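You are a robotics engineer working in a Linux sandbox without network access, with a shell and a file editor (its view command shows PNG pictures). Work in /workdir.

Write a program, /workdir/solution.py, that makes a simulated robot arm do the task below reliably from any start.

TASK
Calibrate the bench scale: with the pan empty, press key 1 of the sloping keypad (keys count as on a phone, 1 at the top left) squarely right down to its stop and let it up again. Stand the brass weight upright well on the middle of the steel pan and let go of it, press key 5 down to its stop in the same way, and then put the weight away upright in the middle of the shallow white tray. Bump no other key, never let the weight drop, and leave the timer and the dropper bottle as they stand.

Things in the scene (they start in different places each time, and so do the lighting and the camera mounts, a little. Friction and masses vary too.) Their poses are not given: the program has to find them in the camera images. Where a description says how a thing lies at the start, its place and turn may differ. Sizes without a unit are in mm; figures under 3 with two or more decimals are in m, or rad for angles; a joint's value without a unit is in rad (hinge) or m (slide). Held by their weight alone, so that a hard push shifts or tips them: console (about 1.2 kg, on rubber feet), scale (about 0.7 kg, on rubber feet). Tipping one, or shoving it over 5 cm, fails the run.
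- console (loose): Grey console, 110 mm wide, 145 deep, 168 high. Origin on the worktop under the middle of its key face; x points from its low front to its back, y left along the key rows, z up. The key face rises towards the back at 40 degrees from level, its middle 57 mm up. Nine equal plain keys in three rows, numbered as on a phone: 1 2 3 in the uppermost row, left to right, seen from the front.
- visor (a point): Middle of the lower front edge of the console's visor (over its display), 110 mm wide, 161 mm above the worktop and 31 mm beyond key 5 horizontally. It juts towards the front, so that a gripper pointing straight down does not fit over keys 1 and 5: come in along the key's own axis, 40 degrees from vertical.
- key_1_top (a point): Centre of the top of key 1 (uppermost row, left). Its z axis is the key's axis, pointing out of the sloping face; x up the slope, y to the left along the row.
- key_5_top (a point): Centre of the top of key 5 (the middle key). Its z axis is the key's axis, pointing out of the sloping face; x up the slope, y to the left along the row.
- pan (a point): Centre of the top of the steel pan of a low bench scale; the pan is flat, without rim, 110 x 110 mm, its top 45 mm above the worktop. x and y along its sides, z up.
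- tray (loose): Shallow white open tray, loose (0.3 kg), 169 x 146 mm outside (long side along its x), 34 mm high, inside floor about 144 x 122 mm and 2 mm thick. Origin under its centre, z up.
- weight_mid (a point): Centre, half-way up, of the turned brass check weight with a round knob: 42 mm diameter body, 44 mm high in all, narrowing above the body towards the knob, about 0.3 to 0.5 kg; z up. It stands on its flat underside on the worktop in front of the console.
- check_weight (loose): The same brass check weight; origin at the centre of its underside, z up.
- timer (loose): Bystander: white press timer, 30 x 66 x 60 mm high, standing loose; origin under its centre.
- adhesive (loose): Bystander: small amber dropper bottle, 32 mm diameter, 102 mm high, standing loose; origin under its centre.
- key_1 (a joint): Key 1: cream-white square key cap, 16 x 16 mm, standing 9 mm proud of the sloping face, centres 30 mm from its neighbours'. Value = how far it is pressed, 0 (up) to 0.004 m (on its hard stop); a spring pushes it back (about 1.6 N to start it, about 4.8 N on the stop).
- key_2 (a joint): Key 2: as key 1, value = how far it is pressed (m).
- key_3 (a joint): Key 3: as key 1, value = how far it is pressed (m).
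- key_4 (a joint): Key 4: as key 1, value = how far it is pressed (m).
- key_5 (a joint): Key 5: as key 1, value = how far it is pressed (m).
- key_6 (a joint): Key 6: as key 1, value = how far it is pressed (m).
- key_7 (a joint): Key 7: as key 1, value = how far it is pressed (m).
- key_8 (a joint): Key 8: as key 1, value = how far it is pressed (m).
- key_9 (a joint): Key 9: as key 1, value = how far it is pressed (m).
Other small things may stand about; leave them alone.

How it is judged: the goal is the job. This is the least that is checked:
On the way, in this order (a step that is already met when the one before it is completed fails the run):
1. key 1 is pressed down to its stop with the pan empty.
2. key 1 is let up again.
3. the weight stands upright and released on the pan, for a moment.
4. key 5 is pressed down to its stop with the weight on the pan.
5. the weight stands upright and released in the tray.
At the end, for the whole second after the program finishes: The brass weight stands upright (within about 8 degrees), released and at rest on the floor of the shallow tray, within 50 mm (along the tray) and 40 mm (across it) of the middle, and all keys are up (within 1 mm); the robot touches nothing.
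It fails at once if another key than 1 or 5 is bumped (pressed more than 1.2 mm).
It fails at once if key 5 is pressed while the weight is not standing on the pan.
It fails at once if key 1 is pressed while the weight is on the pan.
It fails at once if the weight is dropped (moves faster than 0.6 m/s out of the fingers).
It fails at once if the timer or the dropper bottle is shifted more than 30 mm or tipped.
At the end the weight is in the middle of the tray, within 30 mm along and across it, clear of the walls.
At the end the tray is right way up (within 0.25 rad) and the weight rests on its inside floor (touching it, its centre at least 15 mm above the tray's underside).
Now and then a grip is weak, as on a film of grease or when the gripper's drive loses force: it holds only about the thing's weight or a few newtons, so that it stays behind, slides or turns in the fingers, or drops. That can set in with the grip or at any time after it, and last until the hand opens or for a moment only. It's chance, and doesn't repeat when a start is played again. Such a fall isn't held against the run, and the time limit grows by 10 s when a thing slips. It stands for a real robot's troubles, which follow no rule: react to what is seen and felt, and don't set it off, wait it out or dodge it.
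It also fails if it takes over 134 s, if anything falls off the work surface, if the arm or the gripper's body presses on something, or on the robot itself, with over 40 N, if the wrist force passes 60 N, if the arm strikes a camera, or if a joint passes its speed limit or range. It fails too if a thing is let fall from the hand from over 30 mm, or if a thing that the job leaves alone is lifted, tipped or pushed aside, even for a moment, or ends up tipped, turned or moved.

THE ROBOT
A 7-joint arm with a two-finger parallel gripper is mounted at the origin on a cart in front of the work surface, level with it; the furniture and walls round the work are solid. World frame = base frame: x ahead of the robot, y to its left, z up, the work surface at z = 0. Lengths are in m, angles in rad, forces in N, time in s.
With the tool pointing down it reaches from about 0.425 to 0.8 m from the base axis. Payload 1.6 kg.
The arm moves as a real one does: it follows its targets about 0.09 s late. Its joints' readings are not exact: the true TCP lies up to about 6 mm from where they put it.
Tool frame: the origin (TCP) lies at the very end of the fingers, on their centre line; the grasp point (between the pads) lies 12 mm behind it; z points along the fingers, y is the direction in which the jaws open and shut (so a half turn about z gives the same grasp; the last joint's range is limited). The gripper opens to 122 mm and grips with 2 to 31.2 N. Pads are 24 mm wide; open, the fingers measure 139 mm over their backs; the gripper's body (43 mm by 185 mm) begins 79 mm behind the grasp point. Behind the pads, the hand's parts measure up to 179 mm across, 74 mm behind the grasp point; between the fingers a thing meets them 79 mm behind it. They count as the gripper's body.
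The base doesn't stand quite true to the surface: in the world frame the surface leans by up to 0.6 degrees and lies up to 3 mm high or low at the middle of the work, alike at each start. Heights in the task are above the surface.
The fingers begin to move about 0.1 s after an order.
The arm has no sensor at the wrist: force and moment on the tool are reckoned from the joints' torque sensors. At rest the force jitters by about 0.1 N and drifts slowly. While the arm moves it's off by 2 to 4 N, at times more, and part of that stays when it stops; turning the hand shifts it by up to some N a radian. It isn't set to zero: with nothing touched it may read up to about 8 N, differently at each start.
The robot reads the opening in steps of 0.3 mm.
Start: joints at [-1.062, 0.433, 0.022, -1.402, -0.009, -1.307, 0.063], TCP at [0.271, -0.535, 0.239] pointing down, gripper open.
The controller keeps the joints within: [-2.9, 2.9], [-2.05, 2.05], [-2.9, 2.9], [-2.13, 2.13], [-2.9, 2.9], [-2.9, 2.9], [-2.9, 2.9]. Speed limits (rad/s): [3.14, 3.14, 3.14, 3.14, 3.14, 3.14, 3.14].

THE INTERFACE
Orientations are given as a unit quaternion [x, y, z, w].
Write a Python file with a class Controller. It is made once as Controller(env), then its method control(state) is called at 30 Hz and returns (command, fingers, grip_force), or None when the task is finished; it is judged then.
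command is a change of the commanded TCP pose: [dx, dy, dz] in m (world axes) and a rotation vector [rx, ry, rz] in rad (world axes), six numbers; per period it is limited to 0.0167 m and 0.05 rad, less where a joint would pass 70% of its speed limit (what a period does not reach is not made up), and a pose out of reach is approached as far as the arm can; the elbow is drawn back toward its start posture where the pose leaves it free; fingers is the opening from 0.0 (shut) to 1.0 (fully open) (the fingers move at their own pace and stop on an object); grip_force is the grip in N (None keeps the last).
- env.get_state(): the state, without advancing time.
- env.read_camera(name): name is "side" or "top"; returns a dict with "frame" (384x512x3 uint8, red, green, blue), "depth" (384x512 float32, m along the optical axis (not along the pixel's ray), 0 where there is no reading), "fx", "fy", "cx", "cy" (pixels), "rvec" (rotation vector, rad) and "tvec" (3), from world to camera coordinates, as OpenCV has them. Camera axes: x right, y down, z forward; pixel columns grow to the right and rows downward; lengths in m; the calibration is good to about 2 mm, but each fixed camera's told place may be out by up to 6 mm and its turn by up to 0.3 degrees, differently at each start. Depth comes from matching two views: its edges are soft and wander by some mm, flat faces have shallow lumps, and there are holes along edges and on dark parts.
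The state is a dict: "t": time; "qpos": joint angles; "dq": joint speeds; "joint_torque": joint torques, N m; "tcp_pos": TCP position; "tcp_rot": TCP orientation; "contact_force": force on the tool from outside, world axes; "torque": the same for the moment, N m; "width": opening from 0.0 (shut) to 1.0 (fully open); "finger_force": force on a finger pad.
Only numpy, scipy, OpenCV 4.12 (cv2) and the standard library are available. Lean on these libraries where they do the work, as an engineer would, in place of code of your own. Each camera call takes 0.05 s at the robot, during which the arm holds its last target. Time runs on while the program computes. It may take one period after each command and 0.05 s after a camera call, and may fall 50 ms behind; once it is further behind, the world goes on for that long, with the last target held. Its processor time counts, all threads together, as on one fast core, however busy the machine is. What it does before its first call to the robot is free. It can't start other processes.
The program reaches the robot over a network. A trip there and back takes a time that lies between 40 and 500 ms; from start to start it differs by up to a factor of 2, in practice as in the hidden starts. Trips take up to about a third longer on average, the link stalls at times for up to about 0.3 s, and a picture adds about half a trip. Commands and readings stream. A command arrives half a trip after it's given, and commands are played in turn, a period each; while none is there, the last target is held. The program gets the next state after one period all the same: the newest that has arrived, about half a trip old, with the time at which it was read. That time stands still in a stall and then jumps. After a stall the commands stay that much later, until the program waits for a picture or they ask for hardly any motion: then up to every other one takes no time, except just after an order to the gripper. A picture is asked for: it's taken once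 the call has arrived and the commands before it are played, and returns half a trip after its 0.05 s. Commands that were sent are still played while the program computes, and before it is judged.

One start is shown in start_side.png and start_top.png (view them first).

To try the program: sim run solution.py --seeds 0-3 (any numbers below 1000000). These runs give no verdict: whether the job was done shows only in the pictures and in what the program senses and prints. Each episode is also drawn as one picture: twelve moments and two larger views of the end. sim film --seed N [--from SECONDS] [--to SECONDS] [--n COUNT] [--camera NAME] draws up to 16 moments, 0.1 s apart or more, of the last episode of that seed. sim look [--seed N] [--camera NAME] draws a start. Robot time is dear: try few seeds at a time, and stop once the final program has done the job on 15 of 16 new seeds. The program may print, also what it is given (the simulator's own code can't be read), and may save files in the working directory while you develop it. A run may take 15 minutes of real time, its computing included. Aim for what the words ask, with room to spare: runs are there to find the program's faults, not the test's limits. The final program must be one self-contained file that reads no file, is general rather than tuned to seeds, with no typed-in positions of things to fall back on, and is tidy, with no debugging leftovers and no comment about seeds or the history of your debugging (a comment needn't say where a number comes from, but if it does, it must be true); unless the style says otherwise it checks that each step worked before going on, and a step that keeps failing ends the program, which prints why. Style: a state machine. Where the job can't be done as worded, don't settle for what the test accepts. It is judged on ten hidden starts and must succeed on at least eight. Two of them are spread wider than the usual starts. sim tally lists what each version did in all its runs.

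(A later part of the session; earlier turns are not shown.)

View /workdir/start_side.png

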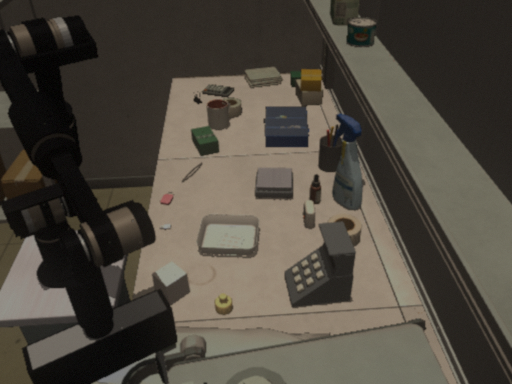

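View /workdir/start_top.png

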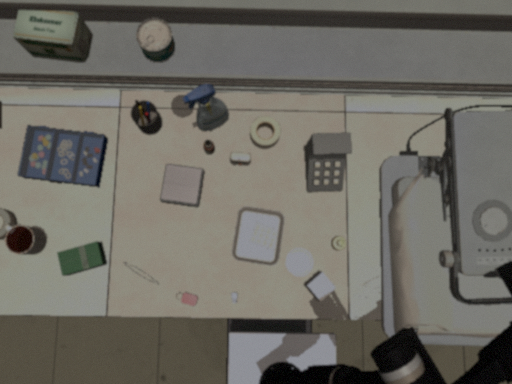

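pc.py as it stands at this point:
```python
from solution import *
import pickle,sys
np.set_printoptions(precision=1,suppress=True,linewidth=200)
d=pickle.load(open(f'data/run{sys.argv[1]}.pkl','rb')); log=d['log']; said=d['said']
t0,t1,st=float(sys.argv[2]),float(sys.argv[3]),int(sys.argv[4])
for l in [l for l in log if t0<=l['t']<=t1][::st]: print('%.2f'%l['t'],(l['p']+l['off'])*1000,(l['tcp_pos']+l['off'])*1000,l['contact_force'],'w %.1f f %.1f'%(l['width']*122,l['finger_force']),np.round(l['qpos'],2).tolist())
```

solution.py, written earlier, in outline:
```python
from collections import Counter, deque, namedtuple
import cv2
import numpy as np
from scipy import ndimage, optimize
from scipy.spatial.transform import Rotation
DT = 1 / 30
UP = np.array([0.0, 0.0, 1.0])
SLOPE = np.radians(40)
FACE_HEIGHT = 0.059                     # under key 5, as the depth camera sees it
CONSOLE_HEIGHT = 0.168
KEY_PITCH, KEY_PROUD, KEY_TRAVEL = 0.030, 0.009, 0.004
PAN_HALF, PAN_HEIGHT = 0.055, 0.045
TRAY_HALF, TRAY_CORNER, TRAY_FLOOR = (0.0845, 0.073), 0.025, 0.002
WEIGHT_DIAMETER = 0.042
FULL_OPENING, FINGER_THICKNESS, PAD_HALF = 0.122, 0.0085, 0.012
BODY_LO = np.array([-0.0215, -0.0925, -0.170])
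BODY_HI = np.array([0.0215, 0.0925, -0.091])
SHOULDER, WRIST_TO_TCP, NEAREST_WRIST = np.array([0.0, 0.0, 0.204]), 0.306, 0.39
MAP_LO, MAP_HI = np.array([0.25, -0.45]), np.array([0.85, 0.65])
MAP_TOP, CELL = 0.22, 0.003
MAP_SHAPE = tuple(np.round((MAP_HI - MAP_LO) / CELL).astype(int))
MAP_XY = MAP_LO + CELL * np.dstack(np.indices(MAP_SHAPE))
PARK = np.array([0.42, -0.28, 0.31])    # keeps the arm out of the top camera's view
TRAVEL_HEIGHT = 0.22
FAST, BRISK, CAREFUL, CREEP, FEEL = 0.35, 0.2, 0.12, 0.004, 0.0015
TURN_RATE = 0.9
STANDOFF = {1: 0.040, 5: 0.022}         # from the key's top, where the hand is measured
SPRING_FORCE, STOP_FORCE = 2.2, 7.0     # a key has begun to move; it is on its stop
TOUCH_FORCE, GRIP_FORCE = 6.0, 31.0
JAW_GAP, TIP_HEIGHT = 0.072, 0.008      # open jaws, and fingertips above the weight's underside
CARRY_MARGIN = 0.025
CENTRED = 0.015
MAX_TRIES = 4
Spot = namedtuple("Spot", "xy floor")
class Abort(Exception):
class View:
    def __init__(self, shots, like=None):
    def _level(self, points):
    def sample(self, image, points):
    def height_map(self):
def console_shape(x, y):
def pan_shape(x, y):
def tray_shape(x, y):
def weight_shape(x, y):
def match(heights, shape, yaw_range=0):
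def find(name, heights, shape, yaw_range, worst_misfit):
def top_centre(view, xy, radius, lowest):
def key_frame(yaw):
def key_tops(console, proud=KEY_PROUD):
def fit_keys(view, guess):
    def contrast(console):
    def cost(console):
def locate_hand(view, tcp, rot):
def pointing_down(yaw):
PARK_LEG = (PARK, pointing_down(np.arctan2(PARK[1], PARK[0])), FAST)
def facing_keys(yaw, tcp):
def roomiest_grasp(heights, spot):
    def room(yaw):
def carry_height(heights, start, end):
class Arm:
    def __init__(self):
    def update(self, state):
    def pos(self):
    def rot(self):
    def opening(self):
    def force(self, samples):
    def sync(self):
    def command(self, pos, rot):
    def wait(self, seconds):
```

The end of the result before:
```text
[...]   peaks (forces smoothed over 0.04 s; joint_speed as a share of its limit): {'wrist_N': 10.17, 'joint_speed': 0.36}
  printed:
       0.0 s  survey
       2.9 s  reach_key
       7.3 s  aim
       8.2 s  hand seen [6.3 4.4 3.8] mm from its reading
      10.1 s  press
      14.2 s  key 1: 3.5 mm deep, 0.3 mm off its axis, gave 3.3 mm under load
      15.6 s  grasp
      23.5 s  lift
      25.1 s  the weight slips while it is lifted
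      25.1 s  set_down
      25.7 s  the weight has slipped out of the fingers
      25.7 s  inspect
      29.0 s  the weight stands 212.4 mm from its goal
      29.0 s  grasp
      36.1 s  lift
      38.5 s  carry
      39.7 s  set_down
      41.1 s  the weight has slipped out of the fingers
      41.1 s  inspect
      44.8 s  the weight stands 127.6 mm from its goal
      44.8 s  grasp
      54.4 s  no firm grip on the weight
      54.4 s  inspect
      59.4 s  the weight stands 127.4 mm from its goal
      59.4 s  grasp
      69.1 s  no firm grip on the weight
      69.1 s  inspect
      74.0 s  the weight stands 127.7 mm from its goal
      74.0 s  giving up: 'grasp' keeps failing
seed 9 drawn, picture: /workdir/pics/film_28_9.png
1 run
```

```bash
cd /workdir; python3 pc.py f9 38.5 55 8 | cut -c1-110; sim film --seed 9 --from 39 --to 54.5 --n 12 --camera side; cat > sv.py <<'E'
from solution import *
import pickle,sys
d=pickle.load(open(f'data/run{sys.argv[1]}.pkl','rb')); b=View([s[1] for s in d['shots'][:3]])
ims=[]
for i in map(int,sys.argv[2].split(',')):
    v=View([s[1] for s in d['shots'][i:i+2]],b); H=v.height_map()-b.height_map()*0
    h=cv2.applyColorMap(np.clip((H[::-1,::-1]+.005)/.1*255,0,255).astype(np.uint8),cv2.COLORMAP_TURBO)[50:190,50:330]
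    ims.append(cv2.resize(np.hstack([d['shots'][i][1]['frame'][150:290,120:400,::-1],h]),None,fx=3,fy=3,interpolation=0))
cv2.imwrite('pics/g.png',np.vstack(ims))
E
python3 sv.py f9 5,7,9; ls -t pics | head -3
```

View /workdir/pics/g.png

```text
38.51 [438.1  39.   84. ] [439.2  39.2  84.4] [-1.5  0.5 -8. ] w 40.9 f 31.0 [0.24, 0.32, -0.1, -2.04, 0.05, -
38.76 [441.4  46.   84. ] [439.2  39.2  84.4] [-1.6  0.4 -8. ] w 40.9 f 31.0 [0.24, 0.32, -0.1, -2.04, 0.05, -
39.05 [461.   87.2  84. ] [440.2  39.7  85. ] [-1.7  0.8 -7.9] w 40.9 f 31.0 [0.24, 0.32, -0.1, -2.04, 0.04, -
39.28 [483.8 135.4  84. ] [454.5  61.6  89.4] [-1.1 -0.1 -1.6] w 45.6 f 0.0 [0.27, 0.33, -0.08, -2.0, 0.04, -0
39.58 [506.7 183.6  84. ] [475.6 117.8  85.8] [-3.3  0.4 -1.4] w 28.2 f 0.0 [0.33, 0.38, -0.04, -1.93, 0.02, -
39.83 [515.1 201.4  83.9] [496.8 161.3  84.5] [-2.9  0.3 -3. ] w 0.5 f 0.0 [0.38, 0.43, -0.0, -1.85, 0.0, -0.8
40.10 [515.1 201.4  83.9] [517.2 205.2  84.3] [-2.2  1.4 -1.9] w 0.5 f 0.0 [0.41, 0.48, 0.03, -1.77, -0.01, -0
40.33 [515.1 201.4  83.9] [517.  199.9  84.5] [-3.6  1.  -1.6] w 0.5 f 0.0 [0.41, 0.48, 0.02, -1.77, -0.02, -0
40.65 [515.1 201.4  83.9] [516.2 200.9  84.5] [-2.8  0.5 -1.3] w 0.5 f 0.0 [0.42, 0.48, 0.02, -1.76, -0.01, -0
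40.92 [515.1 201.4  83.9] [515.6 203.2  84.5] [-1.9  0.1 -2.4] w 0.5 f 0.0 [0.42, 0.48, 0.01, -1.76, -0.01, -0
41.17 [515.4 203.8  84.5] [515.4 203.8  84.5] [-2.1 -0.4 -2.1] w 0.5 f 0.0 [0.43, 0.48, 0.01, -1.76, -0.01, -0
41.45 [515.4 203.8  94.1] [515.9 202.6  84.5] [-2.9  0.4 -2.7] w 0.5 f 0.0 [0.43, 0.48, 0.01, -1.76, -0.0, -0.
41.72 [515.4 203.8 127.5] [516.3 201.4  85.2] [-3.4  1.  -3.2] w 0.5 f 0.0 [0.43, 0.48, 0.0, -1.76, -0.0, -0.9
41.98 [515.4 203.8 177.8] [516.2 200.4 104.6] [-2.7 -0.6 -3. ] w 0.5 f 0.0 [0.43, 0.46, -0.0, -1.74, 0.0, -0.9
42.23 [510.6 179.3 221.2] [516.4 201.  147.2] [-2.6  1.5 -1.3] w 0.5 f 0.0 [0.43, 0.41, -0.0, -1.69, 0.0, -1.0
42.52 [494.   95.  240.3] [515.6 199.6 202. ] [-1.8  2.  -2.7] w 0.5 f 0.0 [0.43, 0.36, -0.0, -1.62, 0.0, -1.1
42.77 [476.2   4.9 257. ] [507.6 141.7 233.7] [-2.1  1.4 -4.1] w 0.5 f 0.0 [0.38, 0.29, -0.06, -1.64, 0.02, -1
43.02 [458.4 -85.2 273.8] [488.6  54.7 249.7] [-1.6  1.9 -1.8] w 0.5 f 0.0 [0.28, 0.23, -0.13, -1.68, 0.03, -1
43.31 [ 440.7 -175.3  290.5] [467.7 -41.2 266.2] [-1.9  2.1 -2.1] w 0.5 f 0.0 [0.16, 0.19, -0.22, -1.69, 0.04,
43.58 [ 424.3 -258.3  306. ] [ 446.8 -133.3  284.4] [-1.6 -0.2 -2.8] w 0.5 f 0.0 [0.01, 0.19, -0.29, -1.65, 0.
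43.85 [ 420. -280.  310.] [ 428.8 -222.2  302.3] [-2.5  1.5 -3.6] w 0.5 f 0.0 [-0.15, 0.22, -0.34, -1.57, 0.08
45.36 [ 420. -280.  310.] [ 420.8 -282.5  309.9] [-0.6 -0.1 -1.9] w 0.5 f 0.0 [-0.29, 0.27, -0.33, -1.49, 0.09
45.63 [ 420. -280.  310.] [ 421.  -283.7  309.4] [-1.2 -0.1 -1.6] w 0.5 f 0.0 [-0.3, 0.27, -0.32, -1.49, 0.08,
45.89 [ 421.  -275.9  309. ] [ 422.8 -283.6  309.6] [-1.3 -0.9 -1.7] w 0.5 f 0.0 [-0.32, 0.27, -0.29, -1.49, 0
46.16 [ 429.5 -239.8  300.6] [ 421.4 -282.3  309.9] [-0.6 -1.3 -1.2] w 12.6 f 0.0 [-0.33, 0.26, -0.26, -1.5, 0
46.42 [ 440.3 -194.   289.9] [ 424.4 -265.1  305.7] [-3.4 -1.7 -2.9] w 63.8 f 0.0 [-0.33, 0.24, -0.22, -1.53, 
46.66 [ 451.2 -148.1  279.1] [ 433.5 -227.4  297.2] [-2.6 -0.1 -2.6] w 71.9 f 0.0 [-0.29, 0.21, -0.17, -1.58, 
46.97 [ 462.  -102.2  268.4] [ 446.3 -174.   285. ] [-1.8 -0.2 -1.2] w 72.1 f 0.0 [-0.24, 0.18, -0.09, -1.65, 
47.22 [472.9 -56.3 257.7] [ 456.6 -131.   275. ] [-3.   0.4 -1.9] w 72.1 f 0.0 [-0.19, 0.17, -0.04, -1.68, 0.0
47.48 [483.7 -10.4 246.9] [467.5 -85.1 264.4] [-2.8 -0.7 -1.7] w 72.1 f 0.0 [-0.14, 0.16, 0.02, -1.71, -0.0, -
47.77 [494.6  35.5 236.2] [479.2 -35.  256.4] [-3.7  2.  -1.3] w 72.1 f 0.0 [-0.08, 0.17, 0.07, -1.73, -0.01, 
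48.02 [505.3  80.9 225. ] [489.1   6.6 247. ] [-3.   1.3 -1.8] w 72.1 f 0.0 [-0.03, 0.18, 0.12, -1.73, -0.02, 
48.30 [510.8 104.1 193.2] [497.3  54.7 232.8] [-4.6  0.6 -2. ] w 72.1 f 0.0 [0.03, 0.21, 0.17, -1.73, -0.04, -
48.57 [510.9 104.7 140.4] [507.8  98.5 217.1] [-5.4  1.4 -2.4] w 72.1 f 0.0 [0.09, 0.25, 0.2, -1.73, -0.05, -1
48.83 [510.9 104.7  88. ] [512.2 106.9 171.4] [-4.1 -0.5 -2.9] w 72.1 f 0.0 [0.12, 0.3, 0.18, -1.78, -0.06, -1
49.09 [510.9 104.7  62.9] [512.8 106.5 119.6] [-3.9  0.9 -0.3] w 72.1 f 0.0 [0.14, 0.36, 0.16, -1.84, -0.07, -
49.34 [510.9 104.7  62.3] [512.5 106.6  76. ] [-5.7  1.7 -2.4] w 72.1 f 0.0 [0.16, 0.43, 0.13, -1.88, -0.07, -
49.60 [510.9 104.7  62.3] [512.4 103.7  64.1] [-6.   1.3 -0.5] w 72.1 f 0.0 [0.17, 0.45, 0.11, -1.89, -0.07, -
49.89 [510.9 104.7  62.3] [510.5 102.2  61.9] [-5.5  1.6 -1. ] w 72.1 f 0.0 [0.18, 0.45, 0.1, -1.89, -0.06, -0
50.16 [510.9 104.7  62.3] [510.4 102.1  61.6] [-5.8  1.3 -0.9] w 72.1 f 0.0 [0.19, 0.45, 0.08, -1.88, -0.05, -
50.43 [510.9 104.7  62.3] [511.6 102.4  62.2] [-6.3  0.9 -1.3] w 72.1 f 0.0 [0.2, 0.45, 0.07, -1.88, -0.04, -0
50.67 [511.5 102.8  59.9] [511.8 102.5  62.3] [-6.2  1.2 -1.2] w 72.1 f 0.0 [0.21, 0.46, 0.06, -1.88, -0.04, -
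50.95 [511.  104.4  46.4] [511.9 102.5  62.2] [-6.3  1.  -1.1] w 72.1 f 0.0 [0.22, 0.46, 0.05, -1.88, -0.03, -
51.23 [510.9 104.7  30.4] [514.6 104.5  55.6] [-6.  -0.1 -2. ] w 72.1 f 0.0 [0.23, 0.47, 0.04, -1.88, -0.03, -
51.49 [510.9 104.7  17.1] [511.8 105.   39.3] [-5.2  1.1 -0.8] w 72.1 f 0.0 [0.23, 0.49, 0.03, -1.89, -0.02, -
51.77 [510.9 104.7  11. ] [511.2 104.8  22.9] [-5.6  0.5 -1. ] w 72.1 f 0.0 [0.24, 0.52, 0.03, -1.9, -0.02, -0
52.03 [510.9 104.7   7.6] [511.2 104.8  13.9] [-5.1  0.1 -1. ] w 72.1 f 0.0 [0.25, 0.54, 0.02, -1.91, -0.02, -
52.30 [510.9 104.7   7.3] [511.1 104.8   8.9] [-5.  -0.1 -0.8] w 72.1 f 0.0 [0.25, 0.55, 0.01, -1.91, -0.01, -
52.58 [510.9 104.7   7.3] [510.9 104.7   7.4] [-4.6  0.7 -1.1] w 72.1 f 0.0 [0.25, 0.55, 0.01, -1.91, -0.01, -
52.80 [510.9 104.7   7.3] [510.4 104.6   7.2] [-4.5  0.4 -1.2] w 72.1 f 0.0 [0.26, 0.55, 0.0, -1.91, -0.0, -0.
53.10 [510.9 104.7   7.3] [509.9 104.4   6.9] [-4.4  0.2 -1.4] w 72.1 f 0.0 [0.26, 0.55, -0.0, -1.91, 0.0, -0.
53.36 [510.9 104.7   7.3] [510.1 104.5   7. ] [-4.4  0.1 -2.4] w 58.5 f 0.0 [0.26, 0.55, -0.0, -1.91, 0.0, -0.
53.61 [510.9 104.7   7.3] [512.  104.7   7.1] [-4.5  0.6 -4.1] w 49.4 f 31.0 [0.27, 0.55, -0.01, -1.91, 0.01, 
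53.88 [510.9 104.7   7.3] [511.  104.8   7.2] [-4.1  0.9 -4.8] w 49.4 f 31.0 [0.27, 0.55, -0.01, -1.9, 0.01, -
54.17 [510.9 104.7   7.3] [510.1 104.6   7.8] [-4.8  0.7 -1.6] w 70.1 f 0.0 [0.27, 0.55, -0.02, -1.9, 0.01, -0
54.42 [510.9 104.7   7.5] [510.4 104.6   7.7] [-5.1  1.2 -1.7] w 71.9 f 0.0 [0.27, 0.55, -0.02, -1.9, 0.01, -0
54.69 [510.9 104.7  20.2] [511.  104.7   7.6] [-5.2  1.1 -1.4] w 72.1 f 0.0 [0.28, 0.55, -0.02, -1.9, 0.02, -0
54.96 [510.9 104.7  55.9] [510.4 104.6   8.1] [-4.5  0.7 -2.1] w 72.1 f 0.0 [0.28, 0.55, -0.02, -1.9, 0.02, -0
picture: /workdir/pics/part_0_9.png
g.png
part_0_9.png
film_28_9.png
```

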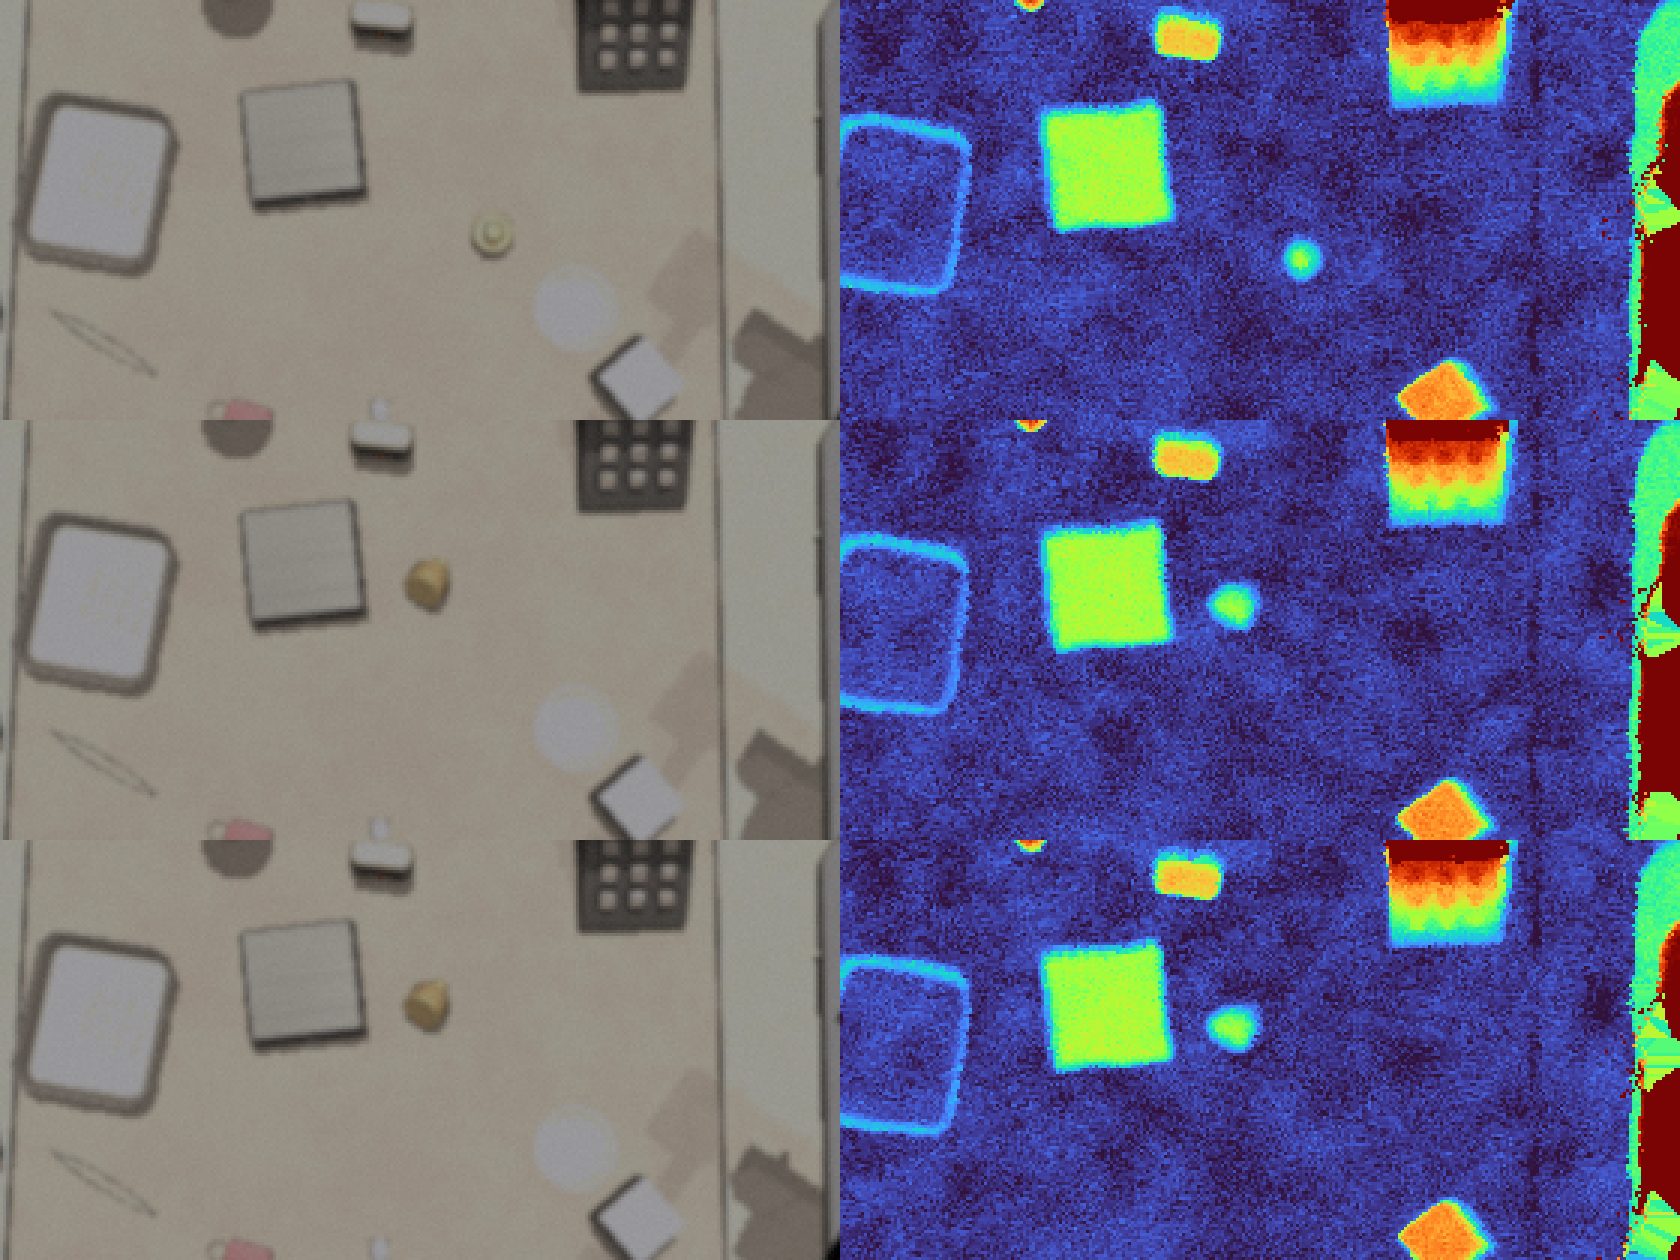

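```bash
cd /workdir; cat > t8.py <<'E'
from solution import *
import pickle
ims=[]
for s in (0,1,3,10,14,2):
    d=pickle.load(open(f'data/s{s}.pkl','rb'))
    v=View(d['side']); t=View(d['top']); xy=match(t.height_map(),weight_shape)[0]; xy=top_centre(v,xy,.035,.024)
    e=np.r_[xy-v.eye[:2],0]; e/=np.linalg.norm(e); r=np.array([e[1],-e[0],0])
    z,a=np.mgrid[.07:-.03:-.00025,-.0375:.0375:.00025]
    P=np.r_[xy,0]+a[...,None]*r+z[...,None]*UP
    rgb=np.mean([c['frame'] for c in d['side']],0)
    im=np.clip(np.dstack([v.sample(rgb[...,c],P) for c in(2,1,0)])*1.5,0,255).astype(np.uint8)[:400,:300].copy(); im[::40,::4]=0; im[::4,30::40]=0
    ims.append(im)
d=pickle.load(open('data/runf9.pkl','rb')); b=View([s[1] for s in d['shots'][:3]]); i2=[]
for i,c in((5,(.44,.037)),(7,(.511,.105)),(9,(.511,.105))):
    v=View([s[1] for s in d['shots'][i:i+2]],b); x,y=np.mgrid[.05:-.05:-.00025,.0375:-.0375:-.00025]; P=np.dstack([x+c[0],y+c[1],0*x+.025])
    rgb=np.mean([s[1]['frame'] for s in d['shots'][i:i+2]],0)
    i2.append(np.clip(np.dstack([v.sample(rgb[...,c],P) for c in(2,1,0)])*1.5,0,255).astype(np.uint8)[:400,:300])
    from scipy.interpolate import griddata
    q=v.points[np.linalg.norm(v.points[:,:2]-c,axis=1)<.08]; h=griddata(q[:,:2],q[:,2],P[...,:2],fill_value=0)
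    i2.append(cv2.applyColorMap(np.clip(h/.05*255,0,255).astype(np.uint8),cv2.COLORMAP_TURBO)[:400,:300])
cv2.imwrite('pics/g.png',np.vstack([np.hstack(ims),np.hstack(i2)]))
E
python3 t8.py
```

View /workdir/pics/g.png

View /workdir/pics/part_0_9.png

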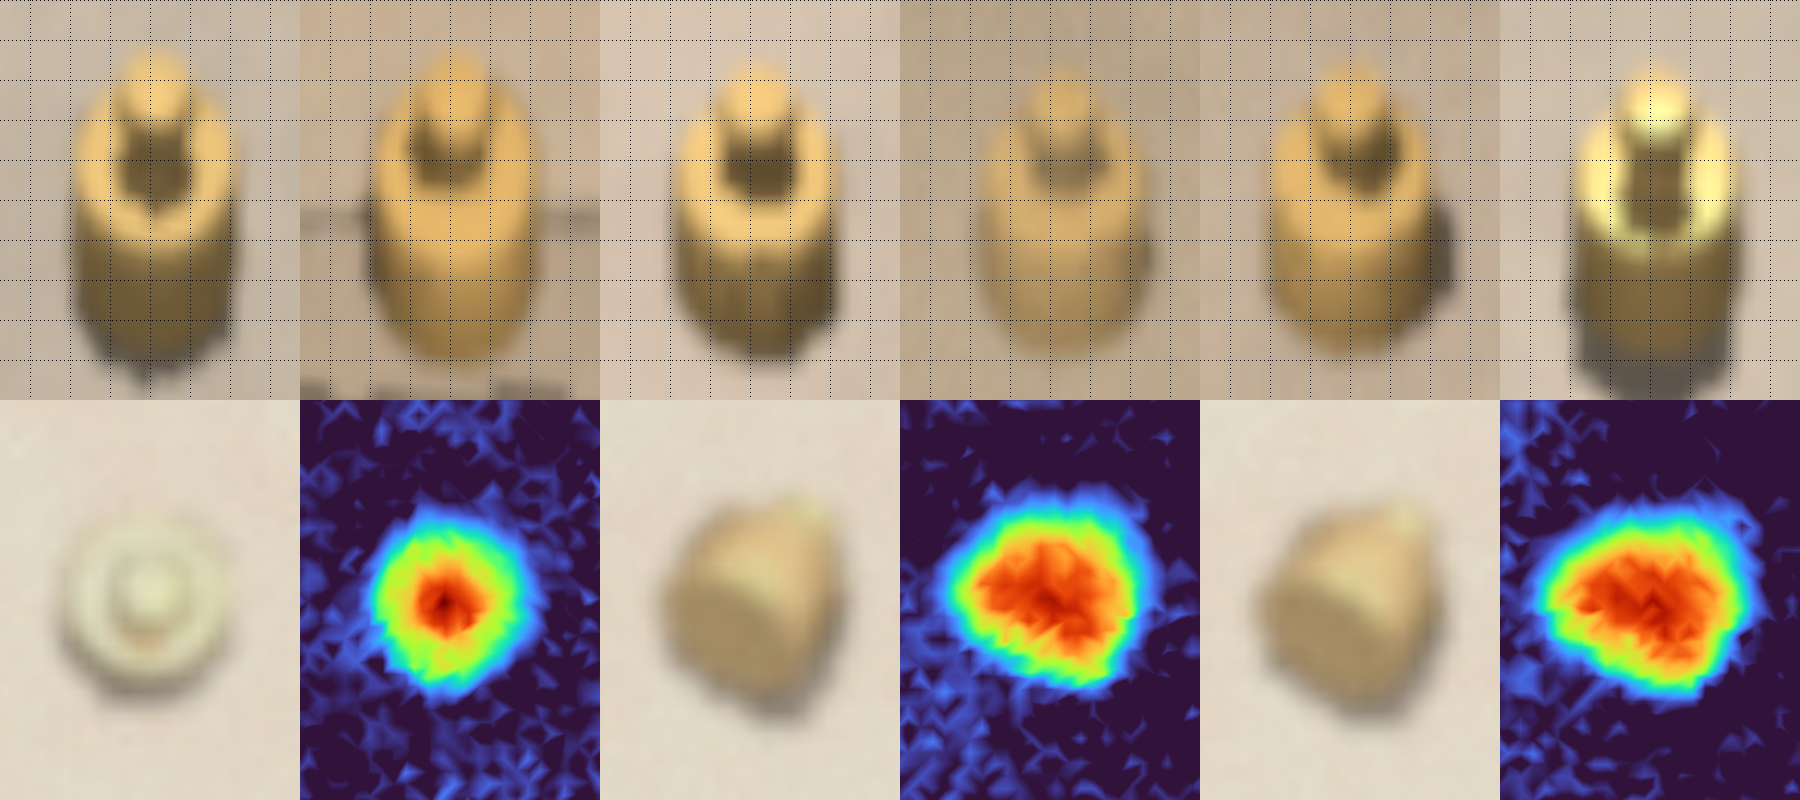

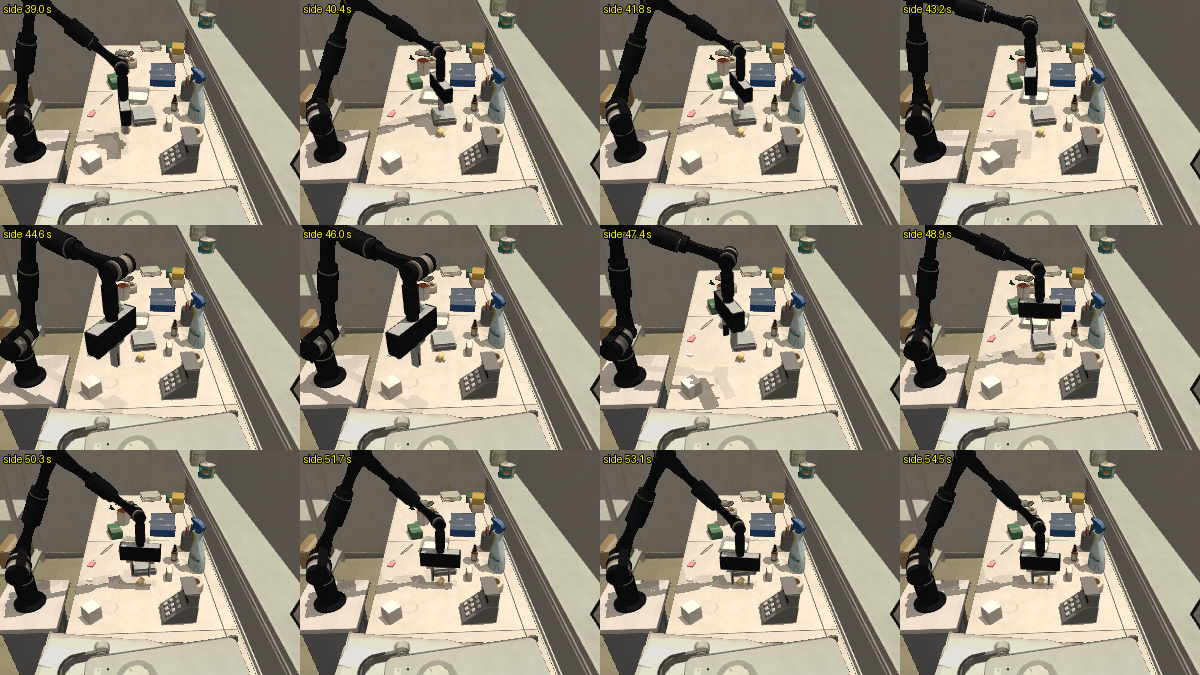

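```bash
cd /workdir; cat > t9.py <<'E'
from solution import *
import pickle
def feat(v,G):
    H=v.height_map(); xy,_,m=match(H-G,weight_shape); fl=float(np.median(G[np.linalg.norm(MAP_XY-xy,axis=2)<.02])) if np.ndim(G) else 0
    h=v.points[np.linalg.norm(v.points[:,:2]-xy,axis=1)<.03,2]-fl; h=h[(h>.018)&(h<.1)]
    return np.round([m,fl*1000,(h>.035).mean(),np.median(h)*1000,np.percentile(h,70)*1000,np.percentile(h,97)*1000,len(h)],2)
np.set_printoptions(suppress=True)
for k in (0,1,2,3,4,5,6,7,8,11,'f9'):
    d=pickle.load(open(f'data/run{k}.pkl','rb')); S=d['shots']; b=View([s[1] for s in S[:3]]); H=b.height_map()
    G=H*(np.linalg.norm(MAP_XY-match(H,weight_shape)[0],axis=2)>.034)
    print(k,feat(b,0),*[feat(View([s[1] for s in S[i:i+2]],b),G) for i in range(3,len(S),2) if S[i][0]['tcp_pos'][2]>.25])
E
python3 t9.py
cat > air_tail.py <<'E'

class Controller(Controller):
    def run(s):
        yield from s.survey(); s.key=5; arm=s.arm
        for c in ([.56,-.03,.15],[.56,-.13,.15],[.555,-.03,-.4]):
            s.console=np.array(c)
            yield from s.reach_key()
            pos,rot,ax=s.key_pose(STANDOFF[5])
            print(c,'steeper',np.degrees(np.arccos(-rot.apply(UP)@ax)).round(1),'err',((arm.pos-pos)*1000).round(1),np.degrees((arm.rot*rot.inv()).magnitude()).round(1),arm.state['qpos'].round(2))
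            r=yield from s.aim()
            pos,rot,ax=s.key_pose(.008)
            print(r.__name__,'err',((arm.pos-pos)*1000).round(1),np.degrees((arm.rot*rot.inv()).magnitude()).round(1),arm.state['qpos'].round(2))
            yield from arm.glide((s.key_pose(STANDOFF[5])[0],None,.06)); yield from arm.glide(s.rise(CAREFUL))
E
cat solution.py air_tail.py > air.py; sim run air.py --seeds 9
```

```text
0 [  0.03   0.     0.22  27.2   31.1   43.09 138.  ] [  0.04  45.58   0.26  28.01  32.06  43.77 152.  ] [  0.05   2.51   0.23  28.45  32.22  43.01 129.  ]
1 [  0.04   0.     0.23  27.06  32.16  44.53 141.  ] [  0.05  43.95   0.19  27.03  31.27  42.68 133.  ] [  0.07   1.5    0.22  27.57  30.56  44.29 117.  ]
2 [  0.04   0.     0.27  29.12  33.03  44.96 138.  ] [  0.03  45.51   0.25  27.49  32.95  44.67 142.  ] [  0.05   3.     0.23  28.14  32.36  43.84 114.  ]
3 [  0.03   0.     0.21  27.67  32.36  44.88 136.  ] [  0.06  45.02   0.22  27.07  31.62  43.06 143.  ] [  0.05   1.16   0.29  27.53  34.62  44.83 118.  ]
4 [  0.03   0.     0.21  26.51  32.36  42.65 140.  ] [  0.06  46.97   0.25  27.21  32.01  43.39 138.  ] [  0.04   2.67   0.25  26.48  32.48  43.21 133.  ]
5 [  0.06   0.     0.21  26.52  31.15  41.6  118.  ] [  0.04  43.43   0.21  27.19  31.22  42.04 141.  ] [  0.05   2.88   0.24  27.81  31.07  44.34 140.  ]
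6 [  0.05   0.     0.24  28.27  32.    42.88 122.  ] [  0.04  45.16   0.23  27.    32.79  45.1  141.  ] [  0.06   1.8    0.23  27.33  31.53  44.66 128.  ]
7 [  0.03   0.     0.24  26.87  32.76  43.51 137.  ] [  0.05  46.11   0.24  27.7   32.44  44.88 143.  ] [  0.04   2.96   0.22  26.76  31.94  43.9  138.  ]
8 [  0.05   0.     0.21  25.82  30.77  42.46 136.  ] [  0.04  45.89   0.23  26.9   31.96  42.8  146.  ] [  0.08   2.8    0.23  28.2   32.4   44.45 159.  ]
11 [  0.05   0.     0.24  27.04  31.38  43.24 144.  ] [  0.05  45.76   0.25  26.76  31.14  42.84 137.  ] [  0.07   2.31   0.21  27.61  30.76  44.18 150.  ]
f9 [  0.07   0.     0.23  27.34  32.5   43.85 109.  ] [  0.08   0.     0.25  28.12  32.43  45.02 109.  ] [  0.1   -0.66   0.49  34.44  39.73  45.58 154.  ] [  0.12  -0.44   0.49  34.88  39.95  46.19 159.  ] [  0.12  -0.46   0.45  34.15  39.12  46.83 163.  ]
seed 9: ran (34.26 s, 0.78 s of it while the program computed)
  peaks (forces smoothed over 0.04 s; joint_speed as a share of its limit): {'wrist_N': 2.65, 'joint_speed': 0.57}
  printed:
    /workdir/air.py:652: RuntimeWarning: invalid value encountered in arccos
      print(c,'steeper',np.degrees(np.arccos(-rot.apply(UP)@ax)).round(1),'err',((arm.pos-pos)*1000).round(1),np.degrees((arm.rot*rot.inv()).magnitude()).round(1),arm.state['qpos'].round(2))
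    [0.56, -0.03, 0.15] steeper 5.0 err [ 1.4 -2.5  3.4] 0.6 [ 0.14  0.37 -0.34 -2.13  1.37 -0.3  -1.58]
       8.5 s  hand seen [6.  4.5 3.4] mm from its reading
    press err [-0.2 -0.8 -0.1] 0.1 [ 0.14  0.41 -0.36 -2.13  1.5  -0.32 -1.7 ]
    [0.56, -0.13, 0.15] steeper nan err [0.4 0.5 0.2] 0.1 [-0.16  0.43 -0.37 -2.12  1.6  -0.52 -2.03]
      18.6 s  hand seen [5.9 4.1 3.3] mm from its reading
    press err [-0.1 -0.1 -0. ] 0.0 [-0.16  0.46 -0.36 -2.11  1.65 -0.52 -2.07]
    [0.555, -0.03, -0.4] steeper 3.0 err [ 0.3 -0.4  0.3] 0.2 [ 0.8   0.57 -0.79 -2.13  0.92 -0.05 -0.29]
      28.4 s  hand seen [5.3 5.9 2.5] mm from its reading
    press err [0.  0.3 0.1] 0.0 [ 0.72  0.57 -0.71 -2.12  0.91 -0.02 -0.31]
seed 9 drawn, picture: /workdir/pics/film_29_9.png
1 run
```

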